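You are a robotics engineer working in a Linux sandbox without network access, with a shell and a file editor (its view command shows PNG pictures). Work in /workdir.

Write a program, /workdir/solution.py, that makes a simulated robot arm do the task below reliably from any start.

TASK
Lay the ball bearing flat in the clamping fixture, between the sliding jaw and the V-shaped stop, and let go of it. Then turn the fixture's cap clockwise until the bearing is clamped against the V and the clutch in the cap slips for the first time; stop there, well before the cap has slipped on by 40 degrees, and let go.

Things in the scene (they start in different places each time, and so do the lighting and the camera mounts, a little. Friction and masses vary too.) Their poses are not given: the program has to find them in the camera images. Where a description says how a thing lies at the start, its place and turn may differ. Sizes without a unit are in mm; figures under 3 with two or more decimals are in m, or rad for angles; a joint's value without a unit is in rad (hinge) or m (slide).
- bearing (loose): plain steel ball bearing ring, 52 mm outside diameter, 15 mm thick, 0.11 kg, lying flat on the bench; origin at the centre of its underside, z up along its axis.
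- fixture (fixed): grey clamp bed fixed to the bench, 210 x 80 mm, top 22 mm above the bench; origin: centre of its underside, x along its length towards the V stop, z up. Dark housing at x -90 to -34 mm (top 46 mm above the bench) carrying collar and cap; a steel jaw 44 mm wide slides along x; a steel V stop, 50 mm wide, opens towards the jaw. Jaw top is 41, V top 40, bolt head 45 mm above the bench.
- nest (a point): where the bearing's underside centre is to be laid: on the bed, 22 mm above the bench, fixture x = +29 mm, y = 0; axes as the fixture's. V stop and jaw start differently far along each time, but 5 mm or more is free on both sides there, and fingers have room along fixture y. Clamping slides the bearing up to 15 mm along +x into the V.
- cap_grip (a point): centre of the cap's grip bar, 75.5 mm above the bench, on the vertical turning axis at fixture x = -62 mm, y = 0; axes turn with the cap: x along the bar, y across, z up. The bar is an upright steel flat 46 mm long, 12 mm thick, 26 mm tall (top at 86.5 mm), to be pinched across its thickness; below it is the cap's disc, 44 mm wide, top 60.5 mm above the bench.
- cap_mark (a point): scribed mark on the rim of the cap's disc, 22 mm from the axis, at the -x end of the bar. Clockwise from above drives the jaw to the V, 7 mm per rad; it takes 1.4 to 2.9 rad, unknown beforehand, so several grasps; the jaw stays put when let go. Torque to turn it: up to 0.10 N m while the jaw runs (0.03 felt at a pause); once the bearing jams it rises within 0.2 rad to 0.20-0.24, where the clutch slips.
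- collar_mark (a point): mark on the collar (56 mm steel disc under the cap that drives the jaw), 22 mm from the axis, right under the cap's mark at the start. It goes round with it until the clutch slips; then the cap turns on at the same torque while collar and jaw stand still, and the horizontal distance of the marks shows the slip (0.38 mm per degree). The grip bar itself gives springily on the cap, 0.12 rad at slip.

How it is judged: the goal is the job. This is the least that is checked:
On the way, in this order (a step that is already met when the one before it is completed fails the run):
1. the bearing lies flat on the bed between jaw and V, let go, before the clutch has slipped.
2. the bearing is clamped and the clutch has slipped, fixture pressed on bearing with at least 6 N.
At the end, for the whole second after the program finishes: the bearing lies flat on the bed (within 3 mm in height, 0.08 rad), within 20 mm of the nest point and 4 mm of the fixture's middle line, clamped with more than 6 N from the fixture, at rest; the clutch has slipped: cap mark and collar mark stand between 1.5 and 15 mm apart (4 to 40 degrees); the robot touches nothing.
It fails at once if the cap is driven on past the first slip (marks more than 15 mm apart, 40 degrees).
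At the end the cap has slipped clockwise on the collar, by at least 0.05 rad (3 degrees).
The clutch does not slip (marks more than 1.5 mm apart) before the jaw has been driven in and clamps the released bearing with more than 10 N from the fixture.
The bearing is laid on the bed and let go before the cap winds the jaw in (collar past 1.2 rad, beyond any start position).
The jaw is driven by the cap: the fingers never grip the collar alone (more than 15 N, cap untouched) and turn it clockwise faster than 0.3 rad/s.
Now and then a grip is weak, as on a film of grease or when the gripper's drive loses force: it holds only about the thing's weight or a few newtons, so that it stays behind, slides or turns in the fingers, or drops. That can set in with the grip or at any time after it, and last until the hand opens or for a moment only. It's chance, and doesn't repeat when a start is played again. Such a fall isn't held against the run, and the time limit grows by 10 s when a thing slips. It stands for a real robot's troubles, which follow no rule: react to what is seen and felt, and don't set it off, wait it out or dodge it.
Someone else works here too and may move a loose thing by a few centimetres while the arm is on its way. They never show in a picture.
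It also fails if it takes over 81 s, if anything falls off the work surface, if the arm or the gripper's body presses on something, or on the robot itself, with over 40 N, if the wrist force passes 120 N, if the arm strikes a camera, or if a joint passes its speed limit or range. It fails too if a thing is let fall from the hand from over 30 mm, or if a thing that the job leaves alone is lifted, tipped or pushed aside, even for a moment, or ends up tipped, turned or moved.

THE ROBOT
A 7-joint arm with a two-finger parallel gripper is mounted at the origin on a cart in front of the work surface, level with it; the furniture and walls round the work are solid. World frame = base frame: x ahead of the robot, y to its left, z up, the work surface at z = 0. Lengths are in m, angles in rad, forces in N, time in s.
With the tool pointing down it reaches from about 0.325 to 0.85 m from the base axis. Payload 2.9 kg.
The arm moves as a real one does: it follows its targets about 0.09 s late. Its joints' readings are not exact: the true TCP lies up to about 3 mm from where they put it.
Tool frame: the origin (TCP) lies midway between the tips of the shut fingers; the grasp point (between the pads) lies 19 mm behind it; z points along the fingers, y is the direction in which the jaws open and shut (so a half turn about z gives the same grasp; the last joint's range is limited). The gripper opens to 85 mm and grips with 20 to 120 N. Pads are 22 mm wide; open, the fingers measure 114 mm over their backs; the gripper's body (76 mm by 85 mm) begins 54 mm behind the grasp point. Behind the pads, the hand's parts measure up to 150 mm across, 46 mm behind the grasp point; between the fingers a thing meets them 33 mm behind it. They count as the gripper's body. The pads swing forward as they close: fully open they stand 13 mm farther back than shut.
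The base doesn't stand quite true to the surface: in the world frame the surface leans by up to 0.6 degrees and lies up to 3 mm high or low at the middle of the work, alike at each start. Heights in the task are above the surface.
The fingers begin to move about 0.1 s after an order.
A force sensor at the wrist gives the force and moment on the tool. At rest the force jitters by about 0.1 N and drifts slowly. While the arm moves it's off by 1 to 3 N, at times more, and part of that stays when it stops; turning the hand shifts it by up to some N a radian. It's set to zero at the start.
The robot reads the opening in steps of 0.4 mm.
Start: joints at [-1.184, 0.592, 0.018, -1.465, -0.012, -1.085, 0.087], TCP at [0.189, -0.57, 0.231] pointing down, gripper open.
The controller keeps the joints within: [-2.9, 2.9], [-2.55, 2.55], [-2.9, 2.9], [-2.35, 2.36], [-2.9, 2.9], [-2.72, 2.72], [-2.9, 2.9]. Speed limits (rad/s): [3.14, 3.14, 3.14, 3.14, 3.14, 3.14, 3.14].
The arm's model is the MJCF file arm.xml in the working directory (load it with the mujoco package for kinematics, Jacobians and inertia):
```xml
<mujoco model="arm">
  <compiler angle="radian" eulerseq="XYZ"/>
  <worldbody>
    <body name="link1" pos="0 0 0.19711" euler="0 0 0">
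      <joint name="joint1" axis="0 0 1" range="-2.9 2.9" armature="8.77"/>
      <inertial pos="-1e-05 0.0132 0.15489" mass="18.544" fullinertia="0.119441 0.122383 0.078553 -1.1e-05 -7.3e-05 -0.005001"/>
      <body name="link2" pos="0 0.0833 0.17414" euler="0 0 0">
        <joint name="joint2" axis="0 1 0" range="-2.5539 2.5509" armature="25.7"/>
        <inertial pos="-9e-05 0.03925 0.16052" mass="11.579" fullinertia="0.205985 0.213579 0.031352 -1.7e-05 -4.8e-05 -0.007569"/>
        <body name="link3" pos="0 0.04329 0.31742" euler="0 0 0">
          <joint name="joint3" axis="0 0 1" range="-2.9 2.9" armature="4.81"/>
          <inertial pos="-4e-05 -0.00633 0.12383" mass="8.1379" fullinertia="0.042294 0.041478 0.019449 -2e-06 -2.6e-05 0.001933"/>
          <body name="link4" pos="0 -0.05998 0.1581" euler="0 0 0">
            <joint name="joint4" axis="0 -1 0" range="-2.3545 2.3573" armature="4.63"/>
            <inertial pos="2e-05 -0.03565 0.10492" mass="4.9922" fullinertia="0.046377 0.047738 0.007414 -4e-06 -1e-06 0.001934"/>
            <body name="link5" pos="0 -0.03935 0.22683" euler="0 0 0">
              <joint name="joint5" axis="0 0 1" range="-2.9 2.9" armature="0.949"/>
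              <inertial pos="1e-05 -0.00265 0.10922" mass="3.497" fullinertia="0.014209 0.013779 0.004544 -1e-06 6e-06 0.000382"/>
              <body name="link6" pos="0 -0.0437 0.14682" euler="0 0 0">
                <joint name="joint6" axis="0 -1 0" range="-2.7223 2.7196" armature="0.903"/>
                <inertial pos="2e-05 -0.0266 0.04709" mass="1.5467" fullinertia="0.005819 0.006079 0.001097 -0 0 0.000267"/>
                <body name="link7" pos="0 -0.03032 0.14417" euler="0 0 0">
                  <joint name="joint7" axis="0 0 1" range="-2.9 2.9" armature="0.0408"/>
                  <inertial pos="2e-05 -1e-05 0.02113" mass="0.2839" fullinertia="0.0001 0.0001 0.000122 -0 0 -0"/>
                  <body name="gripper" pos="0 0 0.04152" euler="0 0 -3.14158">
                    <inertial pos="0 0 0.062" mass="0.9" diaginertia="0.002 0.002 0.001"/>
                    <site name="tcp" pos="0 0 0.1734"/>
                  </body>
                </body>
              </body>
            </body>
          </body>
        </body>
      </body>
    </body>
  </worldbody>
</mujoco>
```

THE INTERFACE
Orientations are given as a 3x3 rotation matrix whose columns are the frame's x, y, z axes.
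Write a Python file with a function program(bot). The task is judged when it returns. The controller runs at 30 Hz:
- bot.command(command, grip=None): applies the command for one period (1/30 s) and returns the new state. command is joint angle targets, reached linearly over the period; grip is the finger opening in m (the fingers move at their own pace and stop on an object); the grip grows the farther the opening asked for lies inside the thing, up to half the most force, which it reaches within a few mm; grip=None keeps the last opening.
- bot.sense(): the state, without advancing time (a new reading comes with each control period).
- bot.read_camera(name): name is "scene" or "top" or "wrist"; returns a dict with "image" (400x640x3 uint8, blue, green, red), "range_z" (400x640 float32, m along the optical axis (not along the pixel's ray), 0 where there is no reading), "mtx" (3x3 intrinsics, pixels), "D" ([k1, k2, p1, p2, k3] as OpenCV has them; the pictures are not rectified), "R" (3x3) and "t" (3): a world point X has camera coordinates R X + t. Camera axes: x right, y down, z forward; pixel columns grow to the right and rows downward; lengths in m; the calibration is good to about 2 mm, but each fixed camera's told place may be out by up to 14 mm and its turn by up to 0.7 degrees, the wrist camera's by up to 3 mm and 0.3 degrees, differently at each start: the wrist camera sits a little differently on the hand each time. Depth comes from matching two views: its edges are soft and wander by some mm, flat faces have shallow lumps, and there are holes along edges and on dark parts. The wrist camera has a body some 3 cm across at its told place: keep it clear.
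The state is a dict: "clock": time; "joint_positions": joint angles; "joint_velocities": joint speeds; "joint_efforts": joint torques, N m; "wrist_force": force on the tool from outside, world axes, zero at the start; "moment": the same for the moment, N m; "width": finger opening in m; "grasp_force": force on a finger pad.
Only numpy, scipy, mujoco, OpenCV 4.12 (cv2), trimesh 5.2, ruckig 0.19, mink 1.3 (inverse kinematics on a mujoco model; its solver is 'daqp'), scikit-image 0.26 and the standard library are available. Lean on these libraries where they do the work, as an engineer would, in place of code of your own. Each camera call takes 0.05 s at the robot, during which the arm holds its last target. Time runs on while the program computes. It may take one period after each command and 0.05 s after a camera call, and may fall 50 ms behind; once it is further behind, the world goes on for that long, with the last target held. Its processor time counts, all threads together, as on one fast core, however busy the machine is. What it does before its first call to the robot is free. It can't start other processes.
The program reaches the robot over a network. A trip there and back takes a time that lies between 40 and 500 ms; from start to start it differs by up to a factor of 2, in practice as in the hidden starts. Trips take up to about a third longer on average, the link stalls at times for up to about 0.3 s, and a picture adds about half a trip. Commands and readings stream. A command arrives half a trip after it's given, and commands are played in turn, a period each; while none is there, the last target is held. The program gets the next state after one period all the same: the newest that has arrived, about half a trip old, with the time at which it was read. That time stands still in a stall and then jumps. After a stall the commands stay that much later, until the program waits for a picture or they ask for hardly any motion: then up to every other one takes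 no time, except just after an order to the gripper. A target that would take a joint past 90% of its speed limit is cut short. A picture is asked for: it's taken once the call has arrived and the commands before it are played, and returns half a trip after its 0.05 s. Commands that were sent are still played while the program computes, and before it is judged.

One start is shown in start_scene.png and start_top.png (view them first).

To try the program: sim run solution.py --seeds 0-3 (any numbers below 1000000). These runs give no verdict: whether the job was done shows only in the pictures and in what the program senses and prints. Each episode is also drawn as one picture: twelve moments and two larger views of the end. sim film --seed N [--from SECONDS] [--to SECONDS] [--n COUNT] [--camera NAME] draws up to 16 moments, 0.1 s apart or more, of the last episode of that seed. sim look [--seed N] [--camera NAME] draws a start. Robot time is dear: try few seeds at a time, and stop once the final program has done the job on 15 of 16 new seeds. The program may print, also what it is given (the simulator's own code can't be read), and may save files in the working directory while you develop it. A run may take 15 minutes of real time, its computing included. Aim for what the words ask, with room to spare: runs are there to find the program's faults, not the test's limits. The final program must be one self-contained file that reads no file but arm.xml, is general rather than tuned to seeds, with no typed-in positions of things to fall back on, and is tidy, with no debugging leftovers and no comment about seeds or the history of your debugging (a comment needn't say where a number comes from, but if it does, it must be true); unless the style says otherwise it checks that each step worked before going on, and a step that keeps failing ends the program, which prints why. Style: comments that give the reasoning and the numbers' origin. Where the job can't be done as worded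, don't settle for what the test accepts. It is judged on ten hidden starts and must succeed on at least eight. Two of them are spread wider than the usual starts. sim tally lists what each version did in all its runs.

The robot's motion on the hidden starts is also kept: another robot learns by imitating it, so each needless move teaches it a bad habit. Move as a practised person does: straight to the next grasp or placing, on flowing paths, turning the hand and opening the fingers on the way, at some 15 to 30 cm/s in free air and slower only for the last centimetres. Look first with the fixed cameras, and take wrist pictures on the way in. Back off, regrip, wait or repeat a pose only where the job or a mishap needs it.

```bash
cd /workdir; ls -la; cat arm.xml | head -5; sim --help; nproc
```

View /workdir/start_scene.png

View /workdir/start_top.png

```text
total 840
drwxr-xr-x  3 agent agent   4096 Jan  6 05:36 .
drwxr-xr-x 23 root  root    4096 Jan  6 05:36 ..
-rw-r--r--  1 agent agent   2439 Jan  1  1970 arm.xml
drwxr-xr-x  2 agent agent   4096 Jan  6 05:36 pics
-rw-r--r--  1 agent agent 387310 Jan  1  1970 start_scene.png
-rw-r--r--  1 agent agent 450715 Jan  1  1970 start_top.png
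<mujoco model="arm">
  <compiler angle="radian" eulerseq="XYZ"/>
  <worldbody>
    <body name="link1" pos="0 0 0.19711" euler="0 0 0">
      <joint name="joint1" axis="0 0 1" range="-2.9 2.9" armature="8.77"/>
usage: sim [-h] {run,look,film,tally} ...

positional arguments:
  {run,look,film,tally}

options:
  -h, --help            show this help message and exit
4
```

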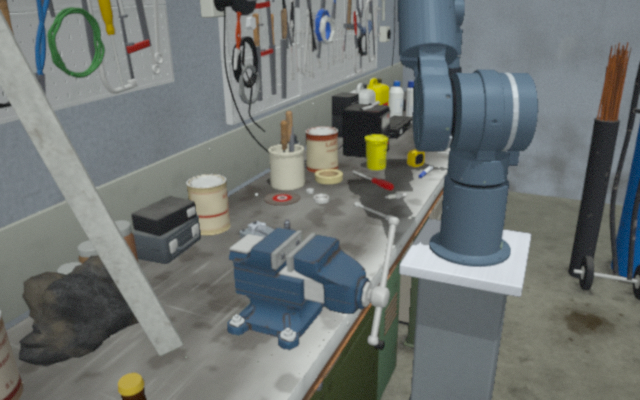

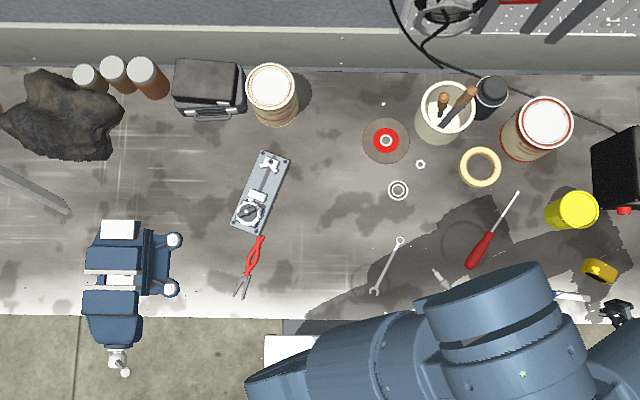

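```bash
cd /workdir; for c in run look film tally; do sim $c --help; done; ls pics; python -c "import sys; print(sys.version)"; python -c "import matplotlib; print(matplotlib.__version__)"
```

```text
usage: sim run [-h] [--seeds SEEDS] [--film] program

positional arguments:
  program

options:
  -h, --help     show this help message and exit
  --seeds SEEDS
  --film
usage: sim look [-h] [--seed SEED] [--camera CAMERA]

options:
  -h, --help       show this help message and exit
  --seed SEED
  --camera CAMERA
usage: sim film [-h] [--seed SEED] [--from START] [--to STOP] [--n N]
                [--camera CAMERA]

options:
  -h, --help       show this help message and exit
  --seed SEED
  --from START
  --to STOP
  --n N
  --camera CAMERA
usage: sim tally [-h] [program]

positional arguments:
  program

options:
  -h, --help  show this help message and exit
3.13.15 (main, Aug  5 2026, 12:25:43) [GCC 15.3.0]
Traceback (most recent call last):
  File "<string>", line 1, in <module>
    import matplotlib; print(matplotlib.__version__)
    ^^^^^^^^^^^^^^^^^
ModuleNotFoundError: No module named 'matplotlib'
```

```bash
cd /workdir; for s in 1 2 3 4 5 6; do sim look --seed $s --camera top; done; sim look --seed 1 --camera wrist; ls pics
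```

```text
picture: /workdir/pics/look_1.png
picture: /workdir/pics/look_2.png
picture: /workdir/pics/look_3.png
picture: /workdir/pics/look_4.png
picture: /workdir/pics/look_5.png
picture: /workdir/pics/look_6.png
picture: /workdir/pics/look_7.png
look_1.png
look_2.png
look_3.png
look_4.png
look_5.png
look_6.png
look_7.png
```

```bash
cd /workdir; python -c "
import cv2,numpy as np
ims=[cv2.imread(f'pics/look_{i}.png') for i in range(1,8)]
print([i.shape for i in ims])
cv2.imwrite('m.png',np.vstack([np.hstack(ims[0:2]),np.hstack(ims[2:4]),np.hstack(ims[4:6])]))"
```

View /workdir/m.png

View /workdir/pics/look_7.png

```text
[(400, 640, 3), (400, 640, 3), (400, 640, 3), (400, 640, 3), (400, 640, 3), (400, 640, 3), (400, 640, 3)]
```

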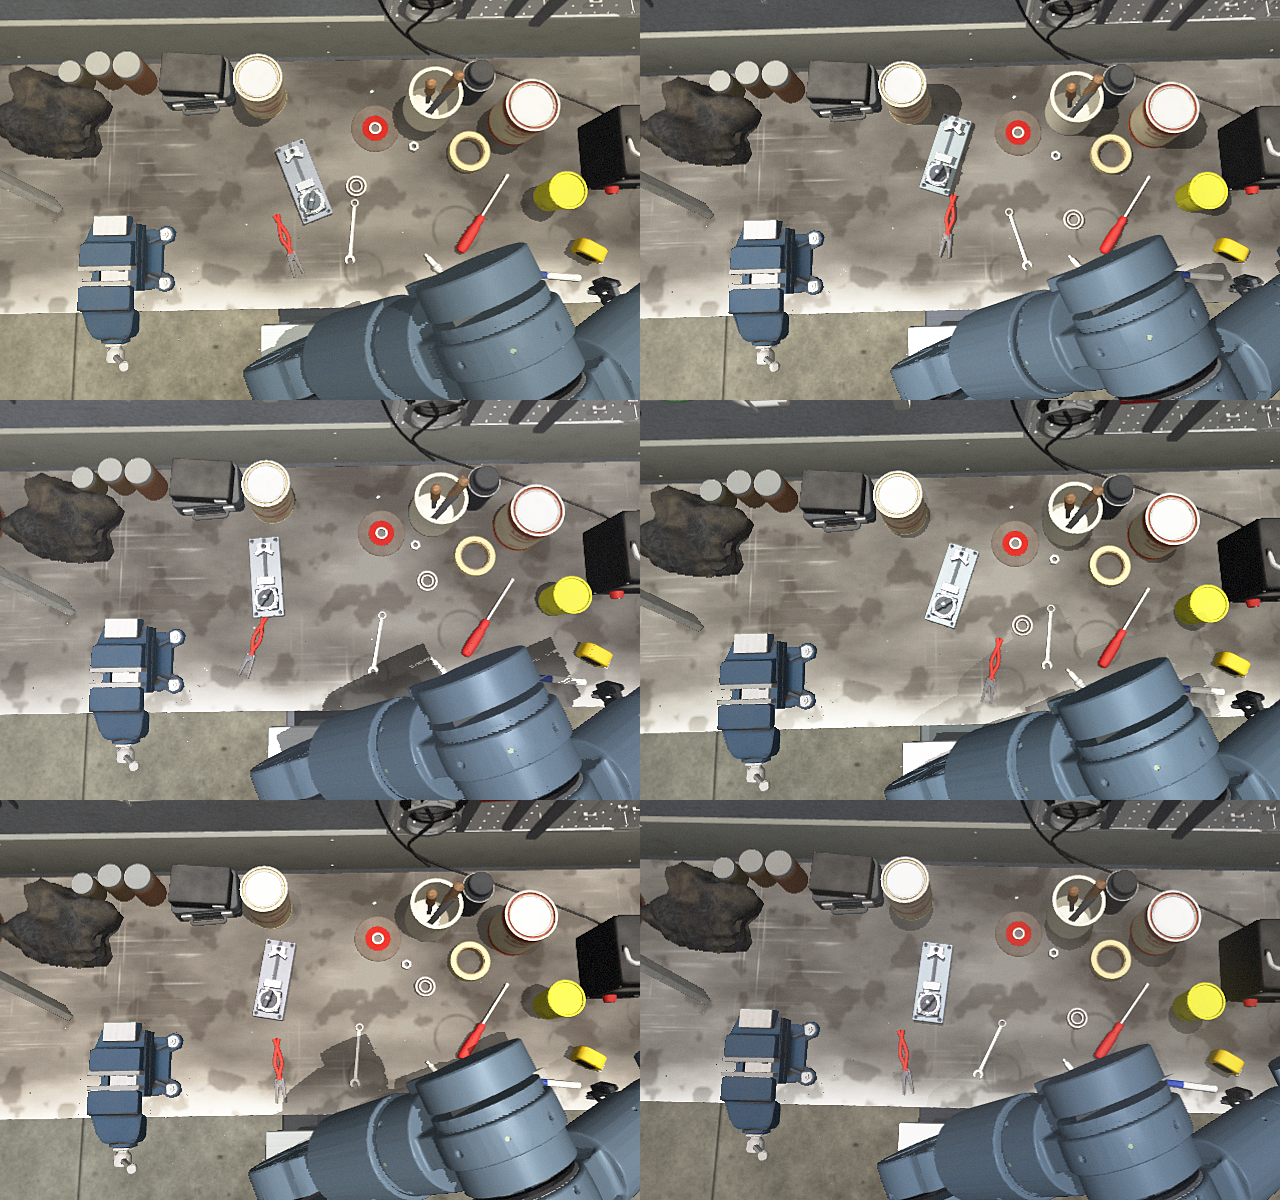

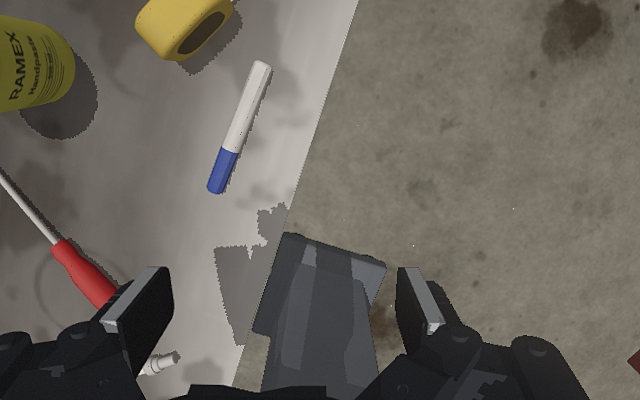

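```bash
cd /workdir; mkdir -p dev data; cat > dev/grab.py <<'E'
import numpy as np, pickle, time, os
def program(bot):
    s=bot.sense(); print(s)
    d={'s':s}
    for n in ['top','scene','wrist']:
        d[n]=bot.read_camera(n); print(n,bot.sense()['clock'])
    for i in range(5):
        print(bot.command(s['joint_positions'])['clock'])
    k=len([f for f in os.listdir('data') if f.startswith('start')])
    pickle.dump(d,open(f'data/start_{int(time.time()*1000)%10**8}.pkl','wb'))
    for n in ['top','scene','wrist']:
        print({k:v for k,v in d[n].items() if k not in('image','range_z')})
E
time sim run dev/grab.py --seeds 1-4; ls data pics
```

```text
seed 1: ran (1.91 s)
  peaks (forces smoothed over 0.04 s; joint_speed as a share of its limit): {'wrist_N': 0.13, 'joint_speed': 0.0}
  printed:
    {'clock': 0.0, 'joint_positions': array([-1.18450044,  0.59203324,  0.01989703, -1.46511947, -0.01051092,
           -1.08489665,  0.08719835]), 'joint_velocities': array([-0.00508786, -0.00061931, -0.00272454,  0.00172513, -0.00049163,
            0.00048402,  0.00031063]), 'joint_efforts': array([ 4.63050590e-01, -1.26893401e+02, -6.79051892e+00,  3.99089812e+01,
           -1.75581749e+00,  7.04752720e-03,  1.34190869e-02]), 'wrist_force': array([0., 0., 0.]), 'moment': array([ 0.00486244, -0.01112503,  0.00329145]), 'grasp_force': 0.0, 'width': 0.08558}
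    top 0.1083
    scene 0.2417
    wrist 0.375
    0.4
    0.4417
    0.475
    0.5083
    0.5333
    {'mtx': array([[534.23754561,   0.        , 331.77874785],
           [  0.        , 534.23754561, 190.32039411],
           [  0.        ,   0.        ,   1.        ]]), 'D': array([0.0053936, 0.       , 0.       , 0.       , 0.       ]), 'R': array([[-0.01883834, -0.99981729,  0.00324196],
           [-0.99099074,  0.01824181, -0.13268231],
           [ 0.13259892, -0.00571226, -0.99115332]]), 't': array([0.00259301, 0.47179591, 1.3156382 ])}
    {'mtx': array([[517.90924608,   0.        , 310.07537661],
           [  0.        , 517.90924608, 200.12586025],
           [  0.        ,   0.        ,   1.        ]]), 'D': array([-0.07704116,  0.        ,  0.        ,  0.        ,  0.        ]), 'R': array([[-0.89554148, -0.4449763 ,  0.0012453 ],
           [-0.16166037,  0.3227413 , -0.93257921],
           [ 0.41457374, -0.83536468, -0.36096325]]), 't': array([0.46897716, 0.13669508, 1.38313716])}
    {'mtx': array([[388.28083442,   0.        , 321.01916844],
           [  0.        , 388.28083442, 195.14712143],
           [  0.        ,   0.        ,   1.        ]]), 'D': array([-0.08839984,  0.        ,  0.        ,  0.        ,  0.        ]), 'R': array([[-0.94915552, -0.3148042 , -0.00145624],
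           [-0.30111459,  0.90651157,  0.29591685],
           [-0.09183577,  0.2813096 , -0.95521259]]), 't': array([-0.01066849,  0.53416164,  0.55669956])}
seed 2: ran (1.87 s)
  peaks (forces smoothed over 0.04 s; joint_speed as a share of its limit): {'wrist_N': 0.13, 'joint_speed': 0.0}
  printed:
    {'clock': 0.0, 'joint_positions': array([-1.1844955 ,  0.59203336,  0.01989939, -1.46511617, -0.01051491,
           -1.08489371,  0.08720079]), 'joint_velocities': array([-0.00421188, -0.0003827 , -0.00300944,  0.00077978, -0.00056484,
            0.00018143,  0.00012732]), 'joint_efforts': array([ 4.60803030e-01, -1.26906935e+02, -6.81255602e+00,  3.98912684e+01,
           -1.76491240e+00,  2.38523433e-03, -2.29876441e-03]), 'wrist_force': array([0., 0., 0.]), 'moment': array([ 0.00122459,  0.00638875, -0.00347955]), 'grasp_force': 0.0, 'width': 0.08558}
    top 0.1
    scene 0.225
    wrist 0.35
    0.3833
    0.4167
    0.45
    0.4833
    0.5083
    {'mtx': array([[534.23754561,   0.        , 331.77874785],
           [  0.        , 534.23754561, 190.32039411],
           [  0.        ,   0.        ,   1.        ]]), 'D': array([0.0053936, 0.       , 0.       , 0.       , 0.       ]), 'R': array([[-3.03983967e-02, -9.99524937e-01, -5.08318210e-03],
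           [-9.87309646e-01,  3.08191692e-02, -1.55787807e-01],
           [ 1.55870457e-01,  2.82975148e-04, -9.87777465e-01]]), 't': array([0.00617579, 0.50215173, 1.34264161])}
    {'mtx': array([[517.90924608,   0.        , 310.07537661],
           [  0.        , 517.90924608, 200.12586025],
           [  0.        ,   0.        ,   1.        ]]), 'D': array([-0.07704116,  0.        ,  0.        ,  0.        ,  0.        ]), 'R': array([[-0.89886148, -0.43815281,  0.00837574],
           [-0.16761194,  0.32606751, -0.93036886],
           [ 0.40491268, -0.8376766 , -0.36652917]]), 't': array([0.42453669, 0.13587929, 1.38924015])}
    {'mtx': array([[388.28083442,   0.        , 321.01916844],
           [  0.        , 388.28083442, 195.14712143],
           [  0.        ,   0.        ,   1.        ]]), 'D': array([-0.08839984,  0.        ,  0.        ,  0.        ,  0.        ]), 'R': array([[-0.94917306, -0.31475141, -0.00143386],
           [-0.30105711,  0.90652806,  0.29592481],
           [-0.09184291,  0.28131553, -0.95521016]]), 't': array([-0.01068333,  0.53415049,  0.55670377])}
seed 3: ran (1.91 s)
  peaks (forces smoothed over 0.04 s; joint_speed as a share of its limit): {'wrist_N': 0.13, 'joint_speed': 0.0}
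  printed:
    {'clock': 0.0, 'joint_positions': array([-1.18449906,  0.59203271,  0.01989573, -1.46511658, -0.01050599,
           -1.08489859,  0.08720195]), 'joint_velocities': array([-4.52143212e-03, -2.65663034e-04, -3.48185205e-03,  9.17852110e-04,
           -8.52145697e-04, -3.26948292e-04,  4.99843981e-05]), 'joint_efforts': array([ 4.75772734e-01, -1.26900638e+02, -6.80485798e+00,  3.98778028e+01,
           -1.76529574e+00,  1.09434225e-02,  1.64963668e-02]), 'wrist_force': array([0., 0., 0.]), 'moment': array([-0.00323616, -0.00449885, -0.00687952]), 'grasp_force': 0.0, 'width': 0.08558}
    top 0.1083
    scene 0.2333
    wrist 0.375
    0.4083
    0.4417
    0.4667
    0.5083
    0.5417
    {'mtx': array([[534.23754561,   0.        , 331.77874785],
           [  0.        , 534.23754561, 190.32039411],
           [  0.        ,   0.        ,   1.        ]]), 'D': array([0.0053936, 0.       , 0.       , 0.       , 0.       ]), 'R': array([[-0.01205361, -0.99991773,  0.00438758],
           [-0.99013992,  0.01132308, -0.13962355],
           [ 0.13956238, -0.00602729, -0.99019494]]), 't': array([-0.0121447 ,  0.49324366,  1.34185705])}
    {'mtx': array([[517.90924608,   0.        , 310.07537661],
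           [  0.        , 517.90924608, 200.12586025],
           [  0.        ,   0.        ,   1.        ]]), 'D': array([-0.07704116,  0.        ,  0.        ,  0.        ,  0.        ]), 'R': array([[-0.89395852, -0.44722553,  0.02876626],
           [-0.18094448,  0.30147518, -0.93614732],
           [ 0.40999667, -0.84208197, -0.3504293 ]]), 't': array([0.4410685 , 0.1720611 , 1.39363981])}
    {'mtx': array([[388.28083442,   0.        , 321.01916844],
           [  0.        , 388.28083442, 195.14712143],
           [  0.        ,   0.        ,   1.        ]]), 'D': array([-0.08839984,  0.        ,  0.        ,  0.        ,  0.        ]), 'R': array([[-0.94915552, -0.3148042 , -0.00145624],
           [-0.30111459,  0.90651157,  0.29591685],
           [-0.09183577,  0.2813096 , -0.95521259]]), 't': array([-0.01066925,  0.53416106,  0.55669861])}
seed 4: ran (1.84 s)
  peaks (forces smoothed over 0.04 s; joint_speed as a share of its limit): {'wrist_N': 0.13, 'joint_speed': 0.0}
  printed:
    {'clock': 0.0, 'joint_positions': array([-1.18449957,  0.59203339,  0.01989836, -1.46511364, -0.01051016,
           -1.08489884,  0.08719399]), 'joint_velocities': array([-4.75301523e-03, -8.57289361e-04, -3.63707380e-03,  1.35197007e-03,
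           -6.24703484e-04, -8.49136959e-05,  4.84468179e-05]), 'joint_efforts': array([ 4.66094418e-01, -1.26918868e+02, -6.81024617e+00,  3.98939724e+01,
           -1.77200328e+00,  2.17963187e-02, -5.87066372e-03]), 'wrist_force': array([0., 0., 0.]), 'moment': array([ 0.01277815, -0.0091778 ,  0.01372227]), 'grasp_force': 0.0, 'width': 0.08558}
    top 0.0917
    scene 0.2083
    wrist 0.3167
    0.35
    0.3917
    0.425
    0.4583
    0.4917
    {'mtx': array([[534.23754561,   0.        , 331.77874785],
           [  0.        , 534.23754561, 190.32039411],
           [  0.        ,   0.        ,   1.        ]]), 'D': array([0.0053936, 0.       , 0.       , 0.       , 0.       ]), 'R': array([[-0.03780789, -0.99925949,  0.00714374],
           [-0.98669876,  0.03619968, -0.15847755],
           [ 0.1581016 , -0.01304042, -0.98733674]]), 't': array([3.03601552e-05, 5.08507535e-01, 1.29549604e+00])}
    {'mtx': array([[517.90924608,   0.        , 310.07537661],
           [  0.        , 517.90924608, 200.12586025],
           [  0.        ,   0.        ,   1.        ]]), 'D': array([-0.07704116,  0.        ,  0.        ,  0.        ,  0.        ]), 'R': array([[-0.89759681, -0.44039866,  0.0192092 ],
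           [-0.17752406,  0.3212464 , -0.93020748],
           [ 0.40349124, -0.83836136, -0.3665311 ]]), 't': array([0.44616623, 0.15797144, 1.4094944 ])}
    {'mtx': array([[388.28083442,   0.        , 321.01916844],
           [  0.        , 388.28083442, 195.14712143],
           [  0.        ,   0.        ,   1.        ]]), 'D': array([-0.08839984,  0.        ,  0.        ,  0.        ,  0.        ]), 'R': array([[-0.9492017 , -0.31466521, -0.00139654],
           [-0.30096327,  0.90655579,  0.29593531],
           [-0.0918545 ,  0.28132261, -0.95520696]]), 't': array([-0.01070044,  0.53414176,  0.55670477])}
seed 1 drawn, picture: /workdir/pics/film_4_1.png
seed 2 drawn, picture: /workdir/pics/film_4_2.png
seed 3 drawn, picture: /workdir/pics/film_4_3.png
seed 4 drawn, picture: /workdir/pics/film_4_4.png
4 run
data:
start_13878428.pkl
start_13878453.pkl
start_13878718.pkl
start_13878740.pkl

pics:
film_4_1.png
film_4_2.png
film_4_3.png
film_4_4.png
look_1.png
look_2.png
look_3.png
look_4.png
look_5.png
look_6.png
look_7.png

real	0m12.770s
user	0m0.020s
sys	0m0.008s
```

```bash
cd /workdir; cat > dev/u.py <<'E'
import numpy as np, cv2, pickle, glob
def cloud(c):
    h,w=c['range_z'].shape
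    uv=np.stack(np.meshgrid(np.arange(w),np.arange(h)),-1).reshape(-1,1,2).astype(np.float32)
    n=cv2.undistortPoints(uv,c['mtx'],c['D']).reshape(h,w,2)
    P=np.dstack([n,np.ones((h,w))])*c['range_z'][...,None]
    return (P-c['t'])@c['R']
def col(z,lo,hi,valid=None):
    im=cv2.applyColorMap(np.clip((z-lo)/(hi-lo)*255,0,255).astype(np.uint8),cv2.COLORMAP_TURBO)
    if valid is not None: im[~valid]=0
    return im
E
python -c "
from dev.u import *
import mujoco
rows=[]
for f in sorted(glob.glob('data/start*'))[:2]:
    d=pickle.load(open(f,'rb')); c=d['top']; X=cloud(c)
    print(-c['R'].T@c['t'])
    a=np.hstack([c['image'][90:290,200:480],col(X[...,2],-0.02,0.09,c['range_z']>0)[90:290,200:480]])
    rows.append(cv2.resize(a,None,fx=3,fy=3,interpolation=cv2.INTER_NEAREST))
cv2.imwrite('m.png',np.vstack(rows))
m=mujoco.MjModel.from_xml_path('arm.xml');dd=mujoco.MjData(m);dd.qpos[:]=d['s']['joint_positions'];mujoco.mj_forward(m,dd)
R=dd.site_xmat[0].reshape(3,3);p=dd.site_xpos[0];c=d['wrist']
print(R,p);print('cam in tool',R.T@(-c['R'].T@c['t']-p));print(R.T@c['R'].T)
X=cloud(c); cv2.imwrite('m2.png',np.hstack([c['image'],col(X[...,2],-0.02,0.09,c['range_z']>0)]))
"
```

View /workdir/m.png

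View /workdir/m2.png

View /workdir/pics/film_4_1.png

```text
[ 0.30096109 -0.00964098  1.39762177]
[ 0.28668881 -0.00968298  1.40449164]
[[ 3.15055580e-01 -9.49071989e-01  1.53019846e-03]
 [-9.49073099e-01 -3.15054308e-01  1.01733761e-03]
 [-4.83431008e-04 -1.77278809e-03 -9.99998312e-01]] [ 0.18974385 -0.56917427  0.23090909]
cam in tool [ 0.07492855  0.01194132 -0.14283395]
[[-3.19480735e-04 -9.55354178e-01 -2.95462844e-01]
 [ 9.99999892e-01 -4.05312359e-04  2.29254397e-04]
 [-3.38773888e-04 -2.95462738e-01  9.55354204e-01]]
```

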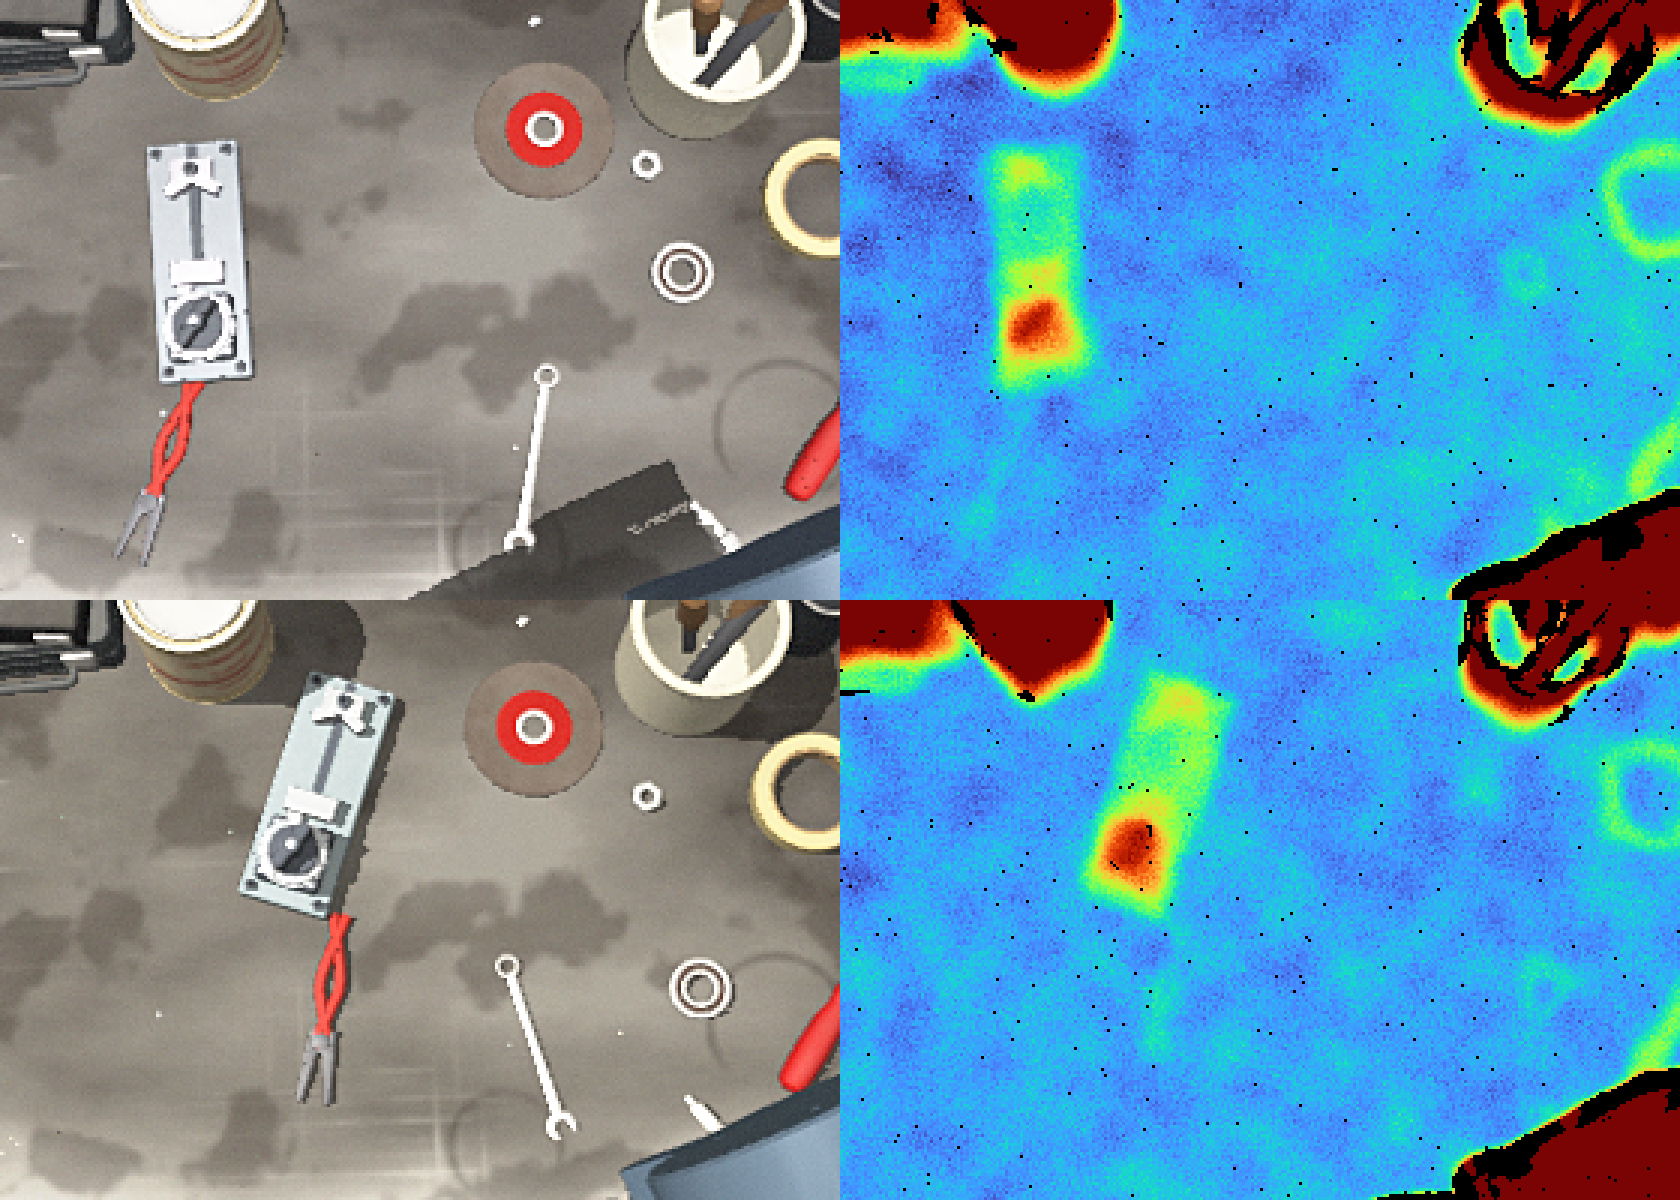

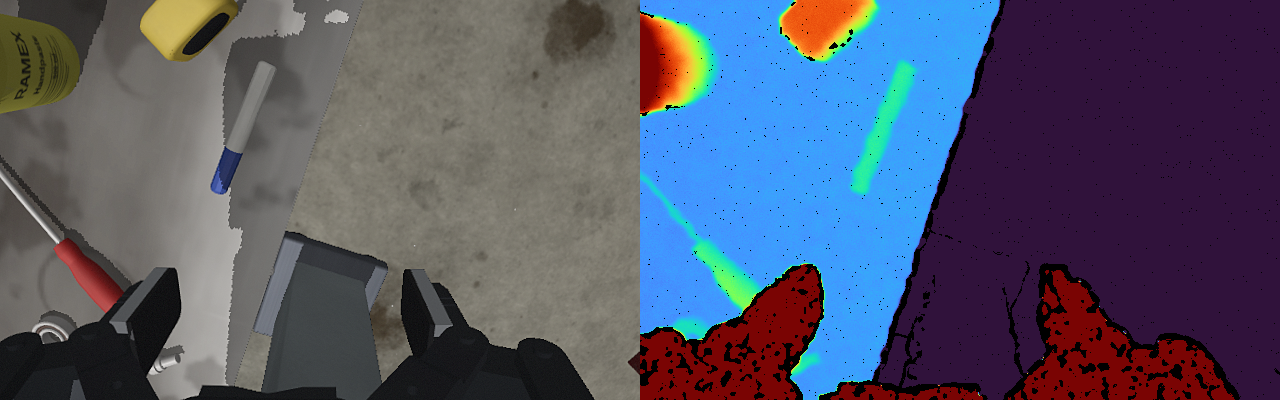

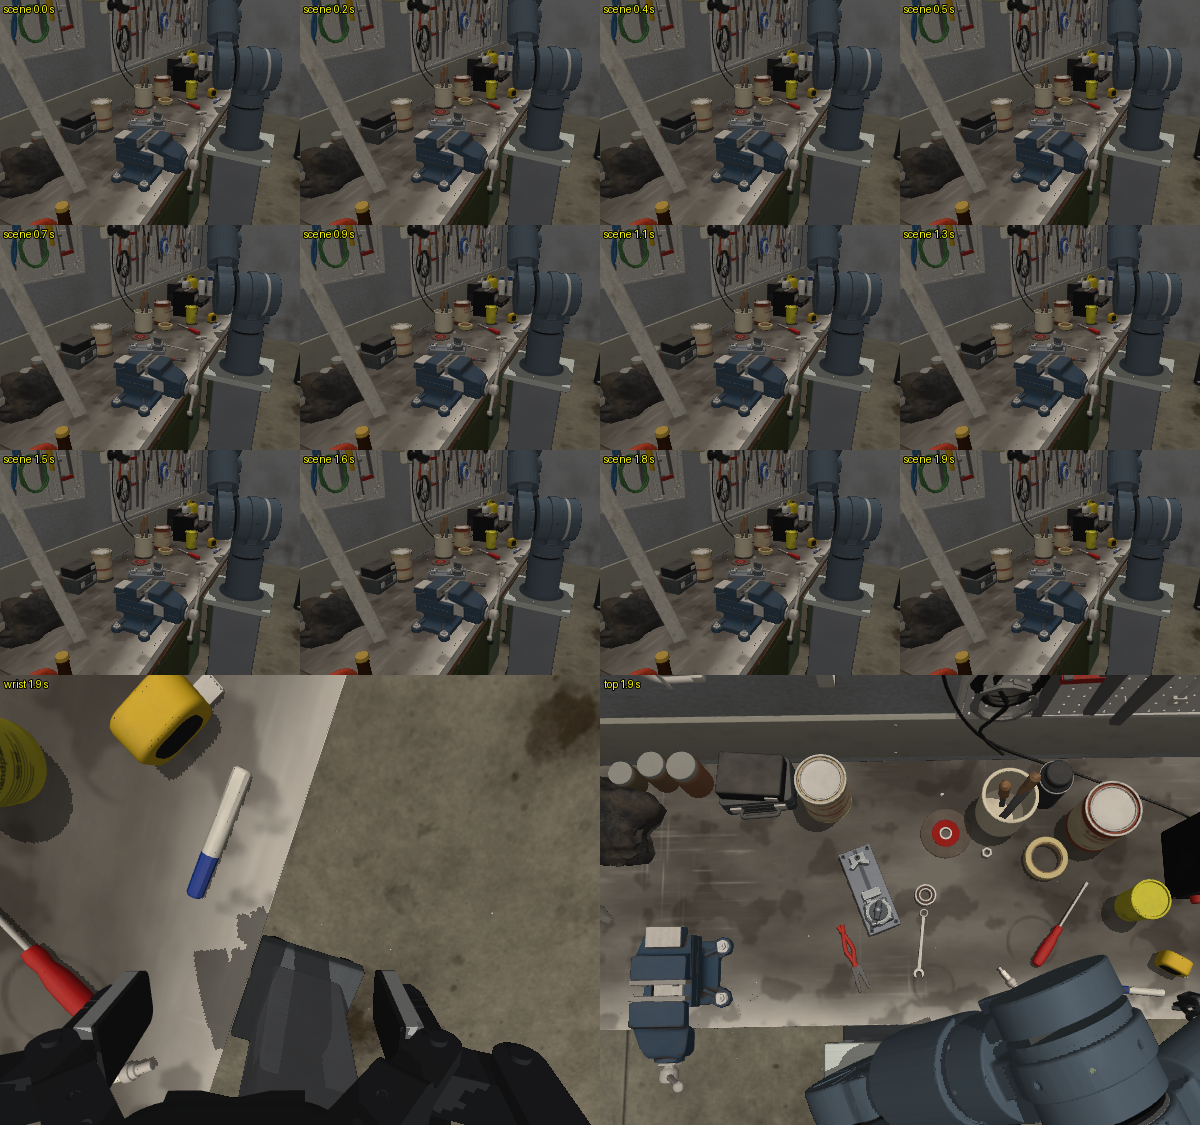

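```bash
cd /workdir; cat > dev/top.py <<'E'
from dev.u import *
import time
def project(c,X):
    P=X@c['R'].T+c['t']; n=P[...,:2]/P[...,2:]
    r2=(n**2).sum(-1,keepdims=True)
    return (n*(1+c['D'][0]*r2))*c['mtx'][0,0]+c['mtx'][:2,2]
rows=[]
for f in sorted(glob.glob('data/start*')):
    d=pickle.load(open(f,'rb')); c=d['top']; X=cloud(c)
    m=(c['range_z']>0)&(X[...,0]>.3)&(X[...,0]<.8)&(abs(X[...,1])<.45)&(abs(X[...,2])<.04)
    P=X[m]; k=np.ones(len(P),bool); A=np.c_[P[:,:2],np.ones(len(P))]
    for tol in(.015,.008,.006,.006):
        pl=np.linalg.lstsq(A[k],P[k,2],rcond=None)[0]; k=abs(A@pl-P[:,2])<tol
    print(pl, pl@[.55,0,1])
    xs=np.arange(.2,.95,.002); ys=np.arange(-.75,.6,.002)
    G=np.stack(np.meshgrid(xs,ys,indexing='ij'),-1)
    G=np.dstack([G,G@pl[:2]+pl[2]+0.015])
    uv=project(c,G).astype(np.float32)
    im=cv2.remap(c['image'],uv,None,cv2.INTER_LINEAR)
    H=np.zeros(G.shape[:2],np.float32)-1
    Q=X[c['range_z']>0]; i=np.round((Q[:,0]-xs[0])/.002).astype(int); j=np.round((Q[:,1]-ys[0])/.002).astype(int)
    ok=(i>=0)&(i<len(xs))&(j>=0)&(j<len(ys))
    np.maximum.at(H,(i[ok],j[ok]),(Q[:,2]-Q[:,:2]@pl[:2]-pl[2])[ok])
    H=cv2.dilate(H,np.ones((2,2)))
    a=np.hstack([im[::-1,::-1],col(H,0,.25,H>-1)[::-1,::-1]])
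    rows.append(a)
cv2.imwrite('m.png',np.vstack(rows[:3]))
E
python -m dev.top
```

View /workdir/m.png

```text
[-0.01102908 -0.01337224  0.00857927] 0.0025132738550721935
[-2.80099755e-03  4.37610126e-05  5.52818730e-03] 0.003987638646447761
[-0.00785869  0.00303421 -0.00204465] -0.006366928051765618
[-0.01037635 -0.00487457 -0.00882881] -0.014535799531388845
```

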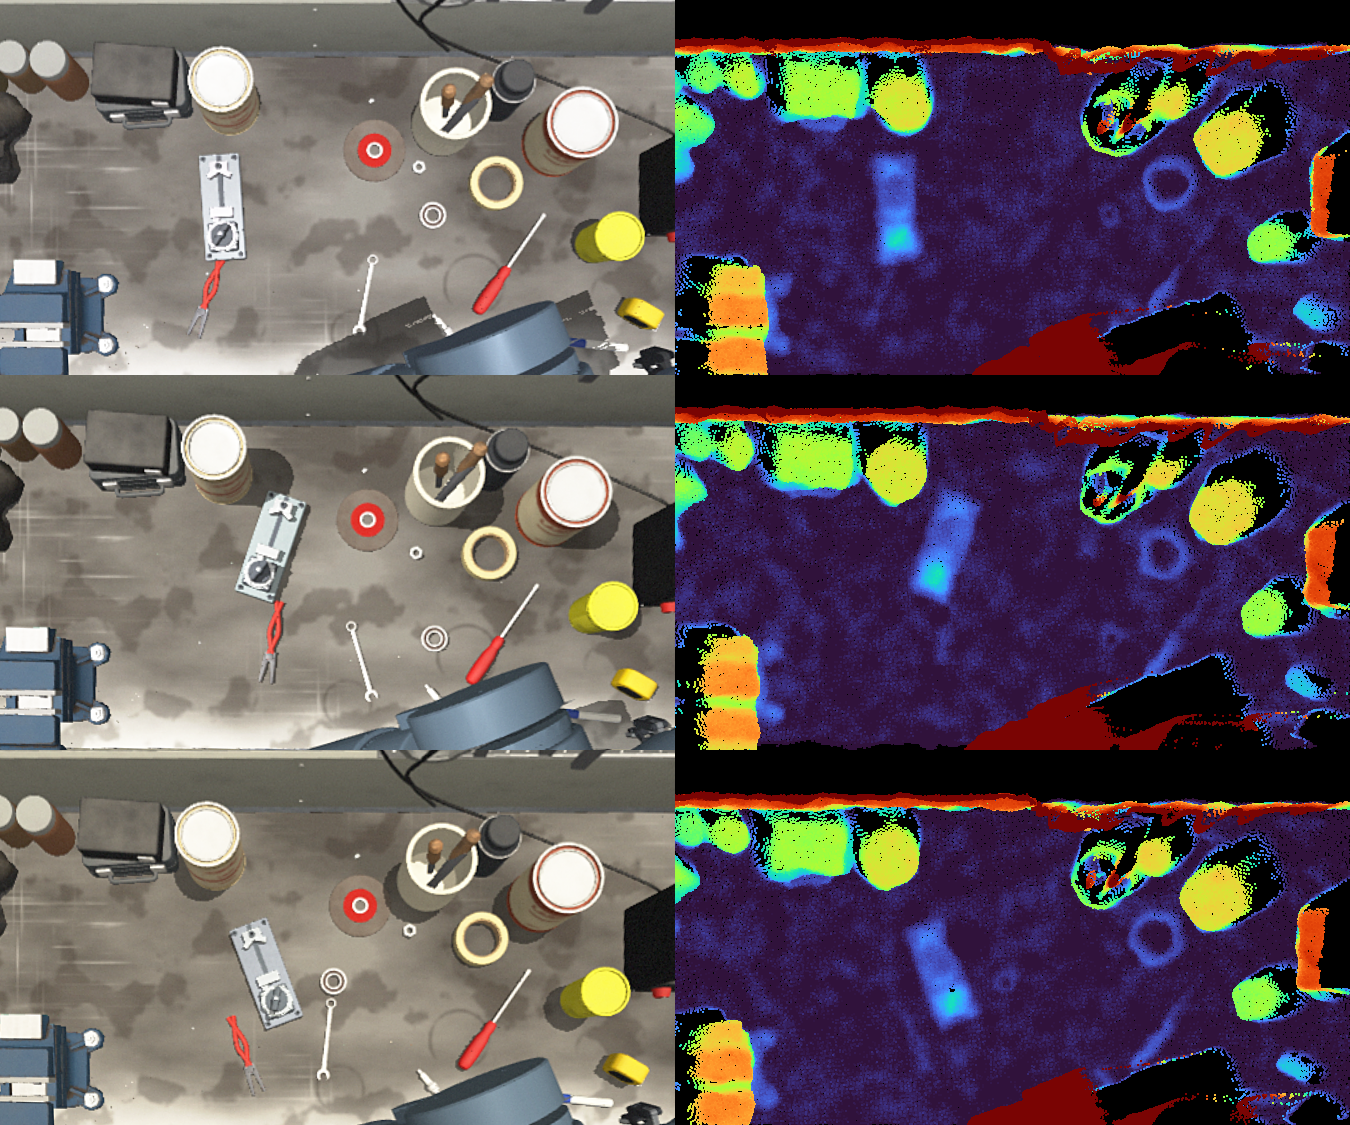

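```bash
cd /workdir; cat > dev/base.py <<'E'
import cv2, mink, mujoco, numpy as np
from ruckig import InputParameter, Ruckig, Trajectory
cv2.setNumThreads(1)
DT=1/30
def wrap(a, period=2*np.pi): return (a+period/2)%period-period/2
def unit(a): return np.array([np.cos(a),np.sin(a)])
def tool_rotation(h):
    c,s=np.cos(h),np.sin(h)
    return np.array([[c,s,0],[s,-c,0],[0,0,-1.]])
class Picture:
    def __init__(s,c):
        s.image,s.depth,s.K,s.D,s.R,s.t=c['image'],c['range_z'],c['mtx'],c['D'],c['R'],c['t']
        s.grey=cv2.cvtColor(s.image,cv2.COLOR_BGR2GRAY).astype(np.float32)
    def pixels(s,X):
        P=X@s.R.T+s.t; n=P[...,:2]/P[...,2:]
        r2=(n**2).sum(-1,keepdims=True)
        return (n*(1+s.D[0]*r2)*s.K[0,0]+s.K[:2,2]).astype(np.float32)
    def cloud(s,step=1):
        v,u=np.nonzero(s.depth[::step,::step]>0); v*=step;u*=step
        n=cv2.undistortPoints(np.c_[u,v].astype(np.float32)[:,None],s.K,s.D)[:,0]
        return (np.c_[n,np.ones(len(n))]*s.depth[v,u][:,None]-s.t)@s.R
def fit_plane(P,tols):
    A=np.c_[P[:,:2],np.ones(len(P))]; pl=np.array([0,0,np.median(P[:,2])])
    for tol in tols:
        k=abs(A@pl-P[:,2])<tol; pl=np.linalg.lstsq(A[k],P[k,2],rcond=None)[0]
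    return pl
def fixture_height(x,y):
    h=np.where((abs(x)<.105)&(abs(y)<.04),.022,0)
    h=np.where((abs(x+.062)<.028)&(abs(y)<.03),.046,h)
    h=np.where(np.hypot(x+.062,y)<.024,.068,h)
    h=np.where((abs(x+.018)<.012)&(abs(y)<.022),.041,h)
    h=np.where((abs(x-.078)<.012)&(abs(y)<.022),.04,h)
    return h
def survey(pic):
    X=pic.cloud()
    pl=fit_plane(X[(X[:,0]>.3)&(X[:,0]<.8)&(abs(X[:,1])<.45)&(abs(X[:,2])<.04)][::5],(.015,.008,.006))
    X[:,2]-=X[:,:2]@pl[:2]+pl[2]
    o=np.array([.2,-.55]); c=.004; shape=(190,275)
    ij=np.round((X[:,:2]-o)/c).astype(int); ok=((ij>=0)&(ij<shape)).all(1)
    k=np.ravel_multi_index(ij[ok].T,shape)
    n=np.bincount(k,minlength=np.prod(shape)).reshape(shape).astype(np.float32)
    H=np.bincount(k,X[ok,2],np.prod(shape)).reshape(shape).astype(np.float32)
    H=cv2.blur(H,(3,3))/np.maximum(cv2.blur(n,(3,3)),1e-3)
    g=np.arange(-30,31)*c; gx,gy=np.meshgrid(g,g,indexing='ij'); best=[]
    for a in np.arange(-np.pi,np.pi,np.pi/36):
        x=gx*np.cos(a)+gy*np.sin(a); y=-gx*np.sin(a)+gy*np.cos(a)
        T=cv2.GaussianBlur(fixture_height(x,y).astype(np.float32),(0,0),1.5)
        r=cv2.matchTemplate(np.clip(H,-.01,.09),T,cv2.TM_CCOEFF_NORMED); _,m,_,l=cv2.minMaxLoc(r)
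        best.append((m,a,*(o+(np.array(l[::-1])+30)*c)))
    fx=max(best)
    c=.002; xs=np.arange(.25,.9,c); ys=np.arange(-.55,.55,c)
    G=np.stack(np.meshgrid(xs,ys,indexing='ij'),-1); G=np.dstack([G,G@pl[:2]+pl[2]+.015])
    im=cv2.remap(pic.grey,pic.pixels(G),None,cv2.INTER_LINEAR)
    g=np.arange(-16,17)*c; r=np.hypot(*np.meshgrid(g,g))
    T=np.interp(r,[0,.0115,.0135,.0155,.0175,.02,.022,.025,.027],[0,0,1,1,0,0,1,1,0]).astype(np.float32)
    R=cv2.matchTemplate(im,T,cv2.TM_CCOEFF_NORMED); out=[]
    for i in range(3):
        _,m,_,l=cv2.minMaxLoc(R); out.append((m,xs[l[1]+16],ys[l[0]+16])); cv2.circle(R,l,10,0,-1)
    return fx,out
class Arm:
    def __init__(s,bot):
        s.model=mujoco.MjModel.from_xml_path('arm.xml'); s.cfg=mink.Configuration(s.model)
        s.task=mink.FrameTask('tcp','site',1.,1.,lm_damping=0); s.post=mink.PostureTask(s.model,[0,0,.01,0,0,0,0]); s.post.set_target(np.zeros(7))
        s.bot=bot; s.state=bot.sense(); s.cfg.update(s.state['joint_positions'])
        T=s.cfg.get_transform_frame_to_world('tcp','site').as_matrix()
        s.pose=np.r_[T[:3,3],np.arctan2(T[1,0],T[0,0])]; s.log=[]
    def step(s,pose,grip=None):
        s.task.set_target(mink.SE3.from_rotation_and_translation(mink.SO3.from_matrix(tool_rotation(pose[3])),pose[:3]))
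        for _ in range(2):
            s.cfg.integrate_inplace(mink.solve_ik(s.cfg,[s.task,s.post],DT,'daqp',damping=1e-3),DT)
        s.pose=np.array(pose); s.state=s.bot.command(s.cfg.q,grip); s.log.append((s.pose,s.cfg.q,s.state))
    def go(s,goal,grip=None,v=.25,w=1.8):
        d=np.array(goal)-s.pose; p0=s.pose.copy()
        L=max(np.linalg.norm(d[:3])/v,abs(d[3])/w,1e-3)
        i=InputParameter(1); i.target_position=[L]; i.max_velocity=[1]; i.max_acceleration=[3.5]; i.max_jerk=[25]
        tr=Trajectory(1); Ruckig(1).calculate(i,tr)
        for t in np.arange(DT,tr.duration+DT,DT): s.step(p0+d*tr.at_time(min(t,tr.duration))[0][0]/L,grip)
    def hold(s,t,grip=None):
        for _ in range(int(t/DT)): s.step(s.pose,grip)
E
python -c "
from dev.base import *
import glob,pickle,time
for f in sorted(glob.glob('data/start*')):
    d=pickle.load(open(f,'rb')); t=time.time(); print(*[np.round(a,3).tolist() for a in survey(Picture(d['top']))],time.time()-t)
"
cat > dev/survey_main.py <<'E'
import pickle,time
def program(bot):
    arm=Arm(bot); rec={}
    def snap(n,wait=.3):
        arm.hold(wait); rec[n]=(bot.read_camera('wrist'),arm.pose.copy(),bot.sense())
    rec['top']=bot.read_camera('top'); snap('start',0)
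    (m,yaw,fx,fy),b=survey(Picture(rec['top'])); b=b[0][1:]; F=np.array([fx,fy]); print(m,yaw,F,b)
    arm.go([*b,.12,yaw]); snap('b12_0',0); snap('b12')
    arm.go([*b,.05,yaw]); snap('b05_0',0); snap('b05')
    arm.go([*b,.12,yaw]); 
    arm.go([*(F+.029*unit(yaw)),.11,yaw],.052); snap('n11')
    arm.go([*(F-.062*unit(yaw)),.14,yaw],.04); snap('c14')
    arm.go([*(F-.062*unit(yaw)),.13,yaw+2.4],.04); snap('c13r')
    arm.go([*(F-.062*unit(yaw)),.105,yaw+2.4],.012); snap('c10r')
    rec['log']=arm.log; rec['est']=(F,yaw,b)
    pickle.dump(rec,open(f'data/sv_{fx:.3f}_{fy:.3f}.pkl','wb'))
E
cat dev/base.py dev/survey_main.py > dev/sv.py
```

```text
[0.975, 0.087, 0.532, 0.158] [[0.854, 0.518, -0.268], [0.409, 0.406, 0.514], [0.352, 0.838, 0.498]] 0.12200617790222168
[0.784, -3.142, 0.496, 0.074] [[0.849, 0.422, -0.27], [0.352, 0.854, 0.512], [0.335, 0.42, -0.2]] 0.10528206825256348
[0.97, 0.349, 0.5, 0.066] [[0.804, 0.486, -0.068], [0.342, 0.542, 0.276], [0.325, 0.398, -0.18]] 0.10608148574829102
[0.837, -0.087, 0.536, 0.046] [[0.827, 0.42, -0.144], [0.353, 0.834, 0.508], [0.34, 0.396, 0.092]] 0.10795831680297852
```

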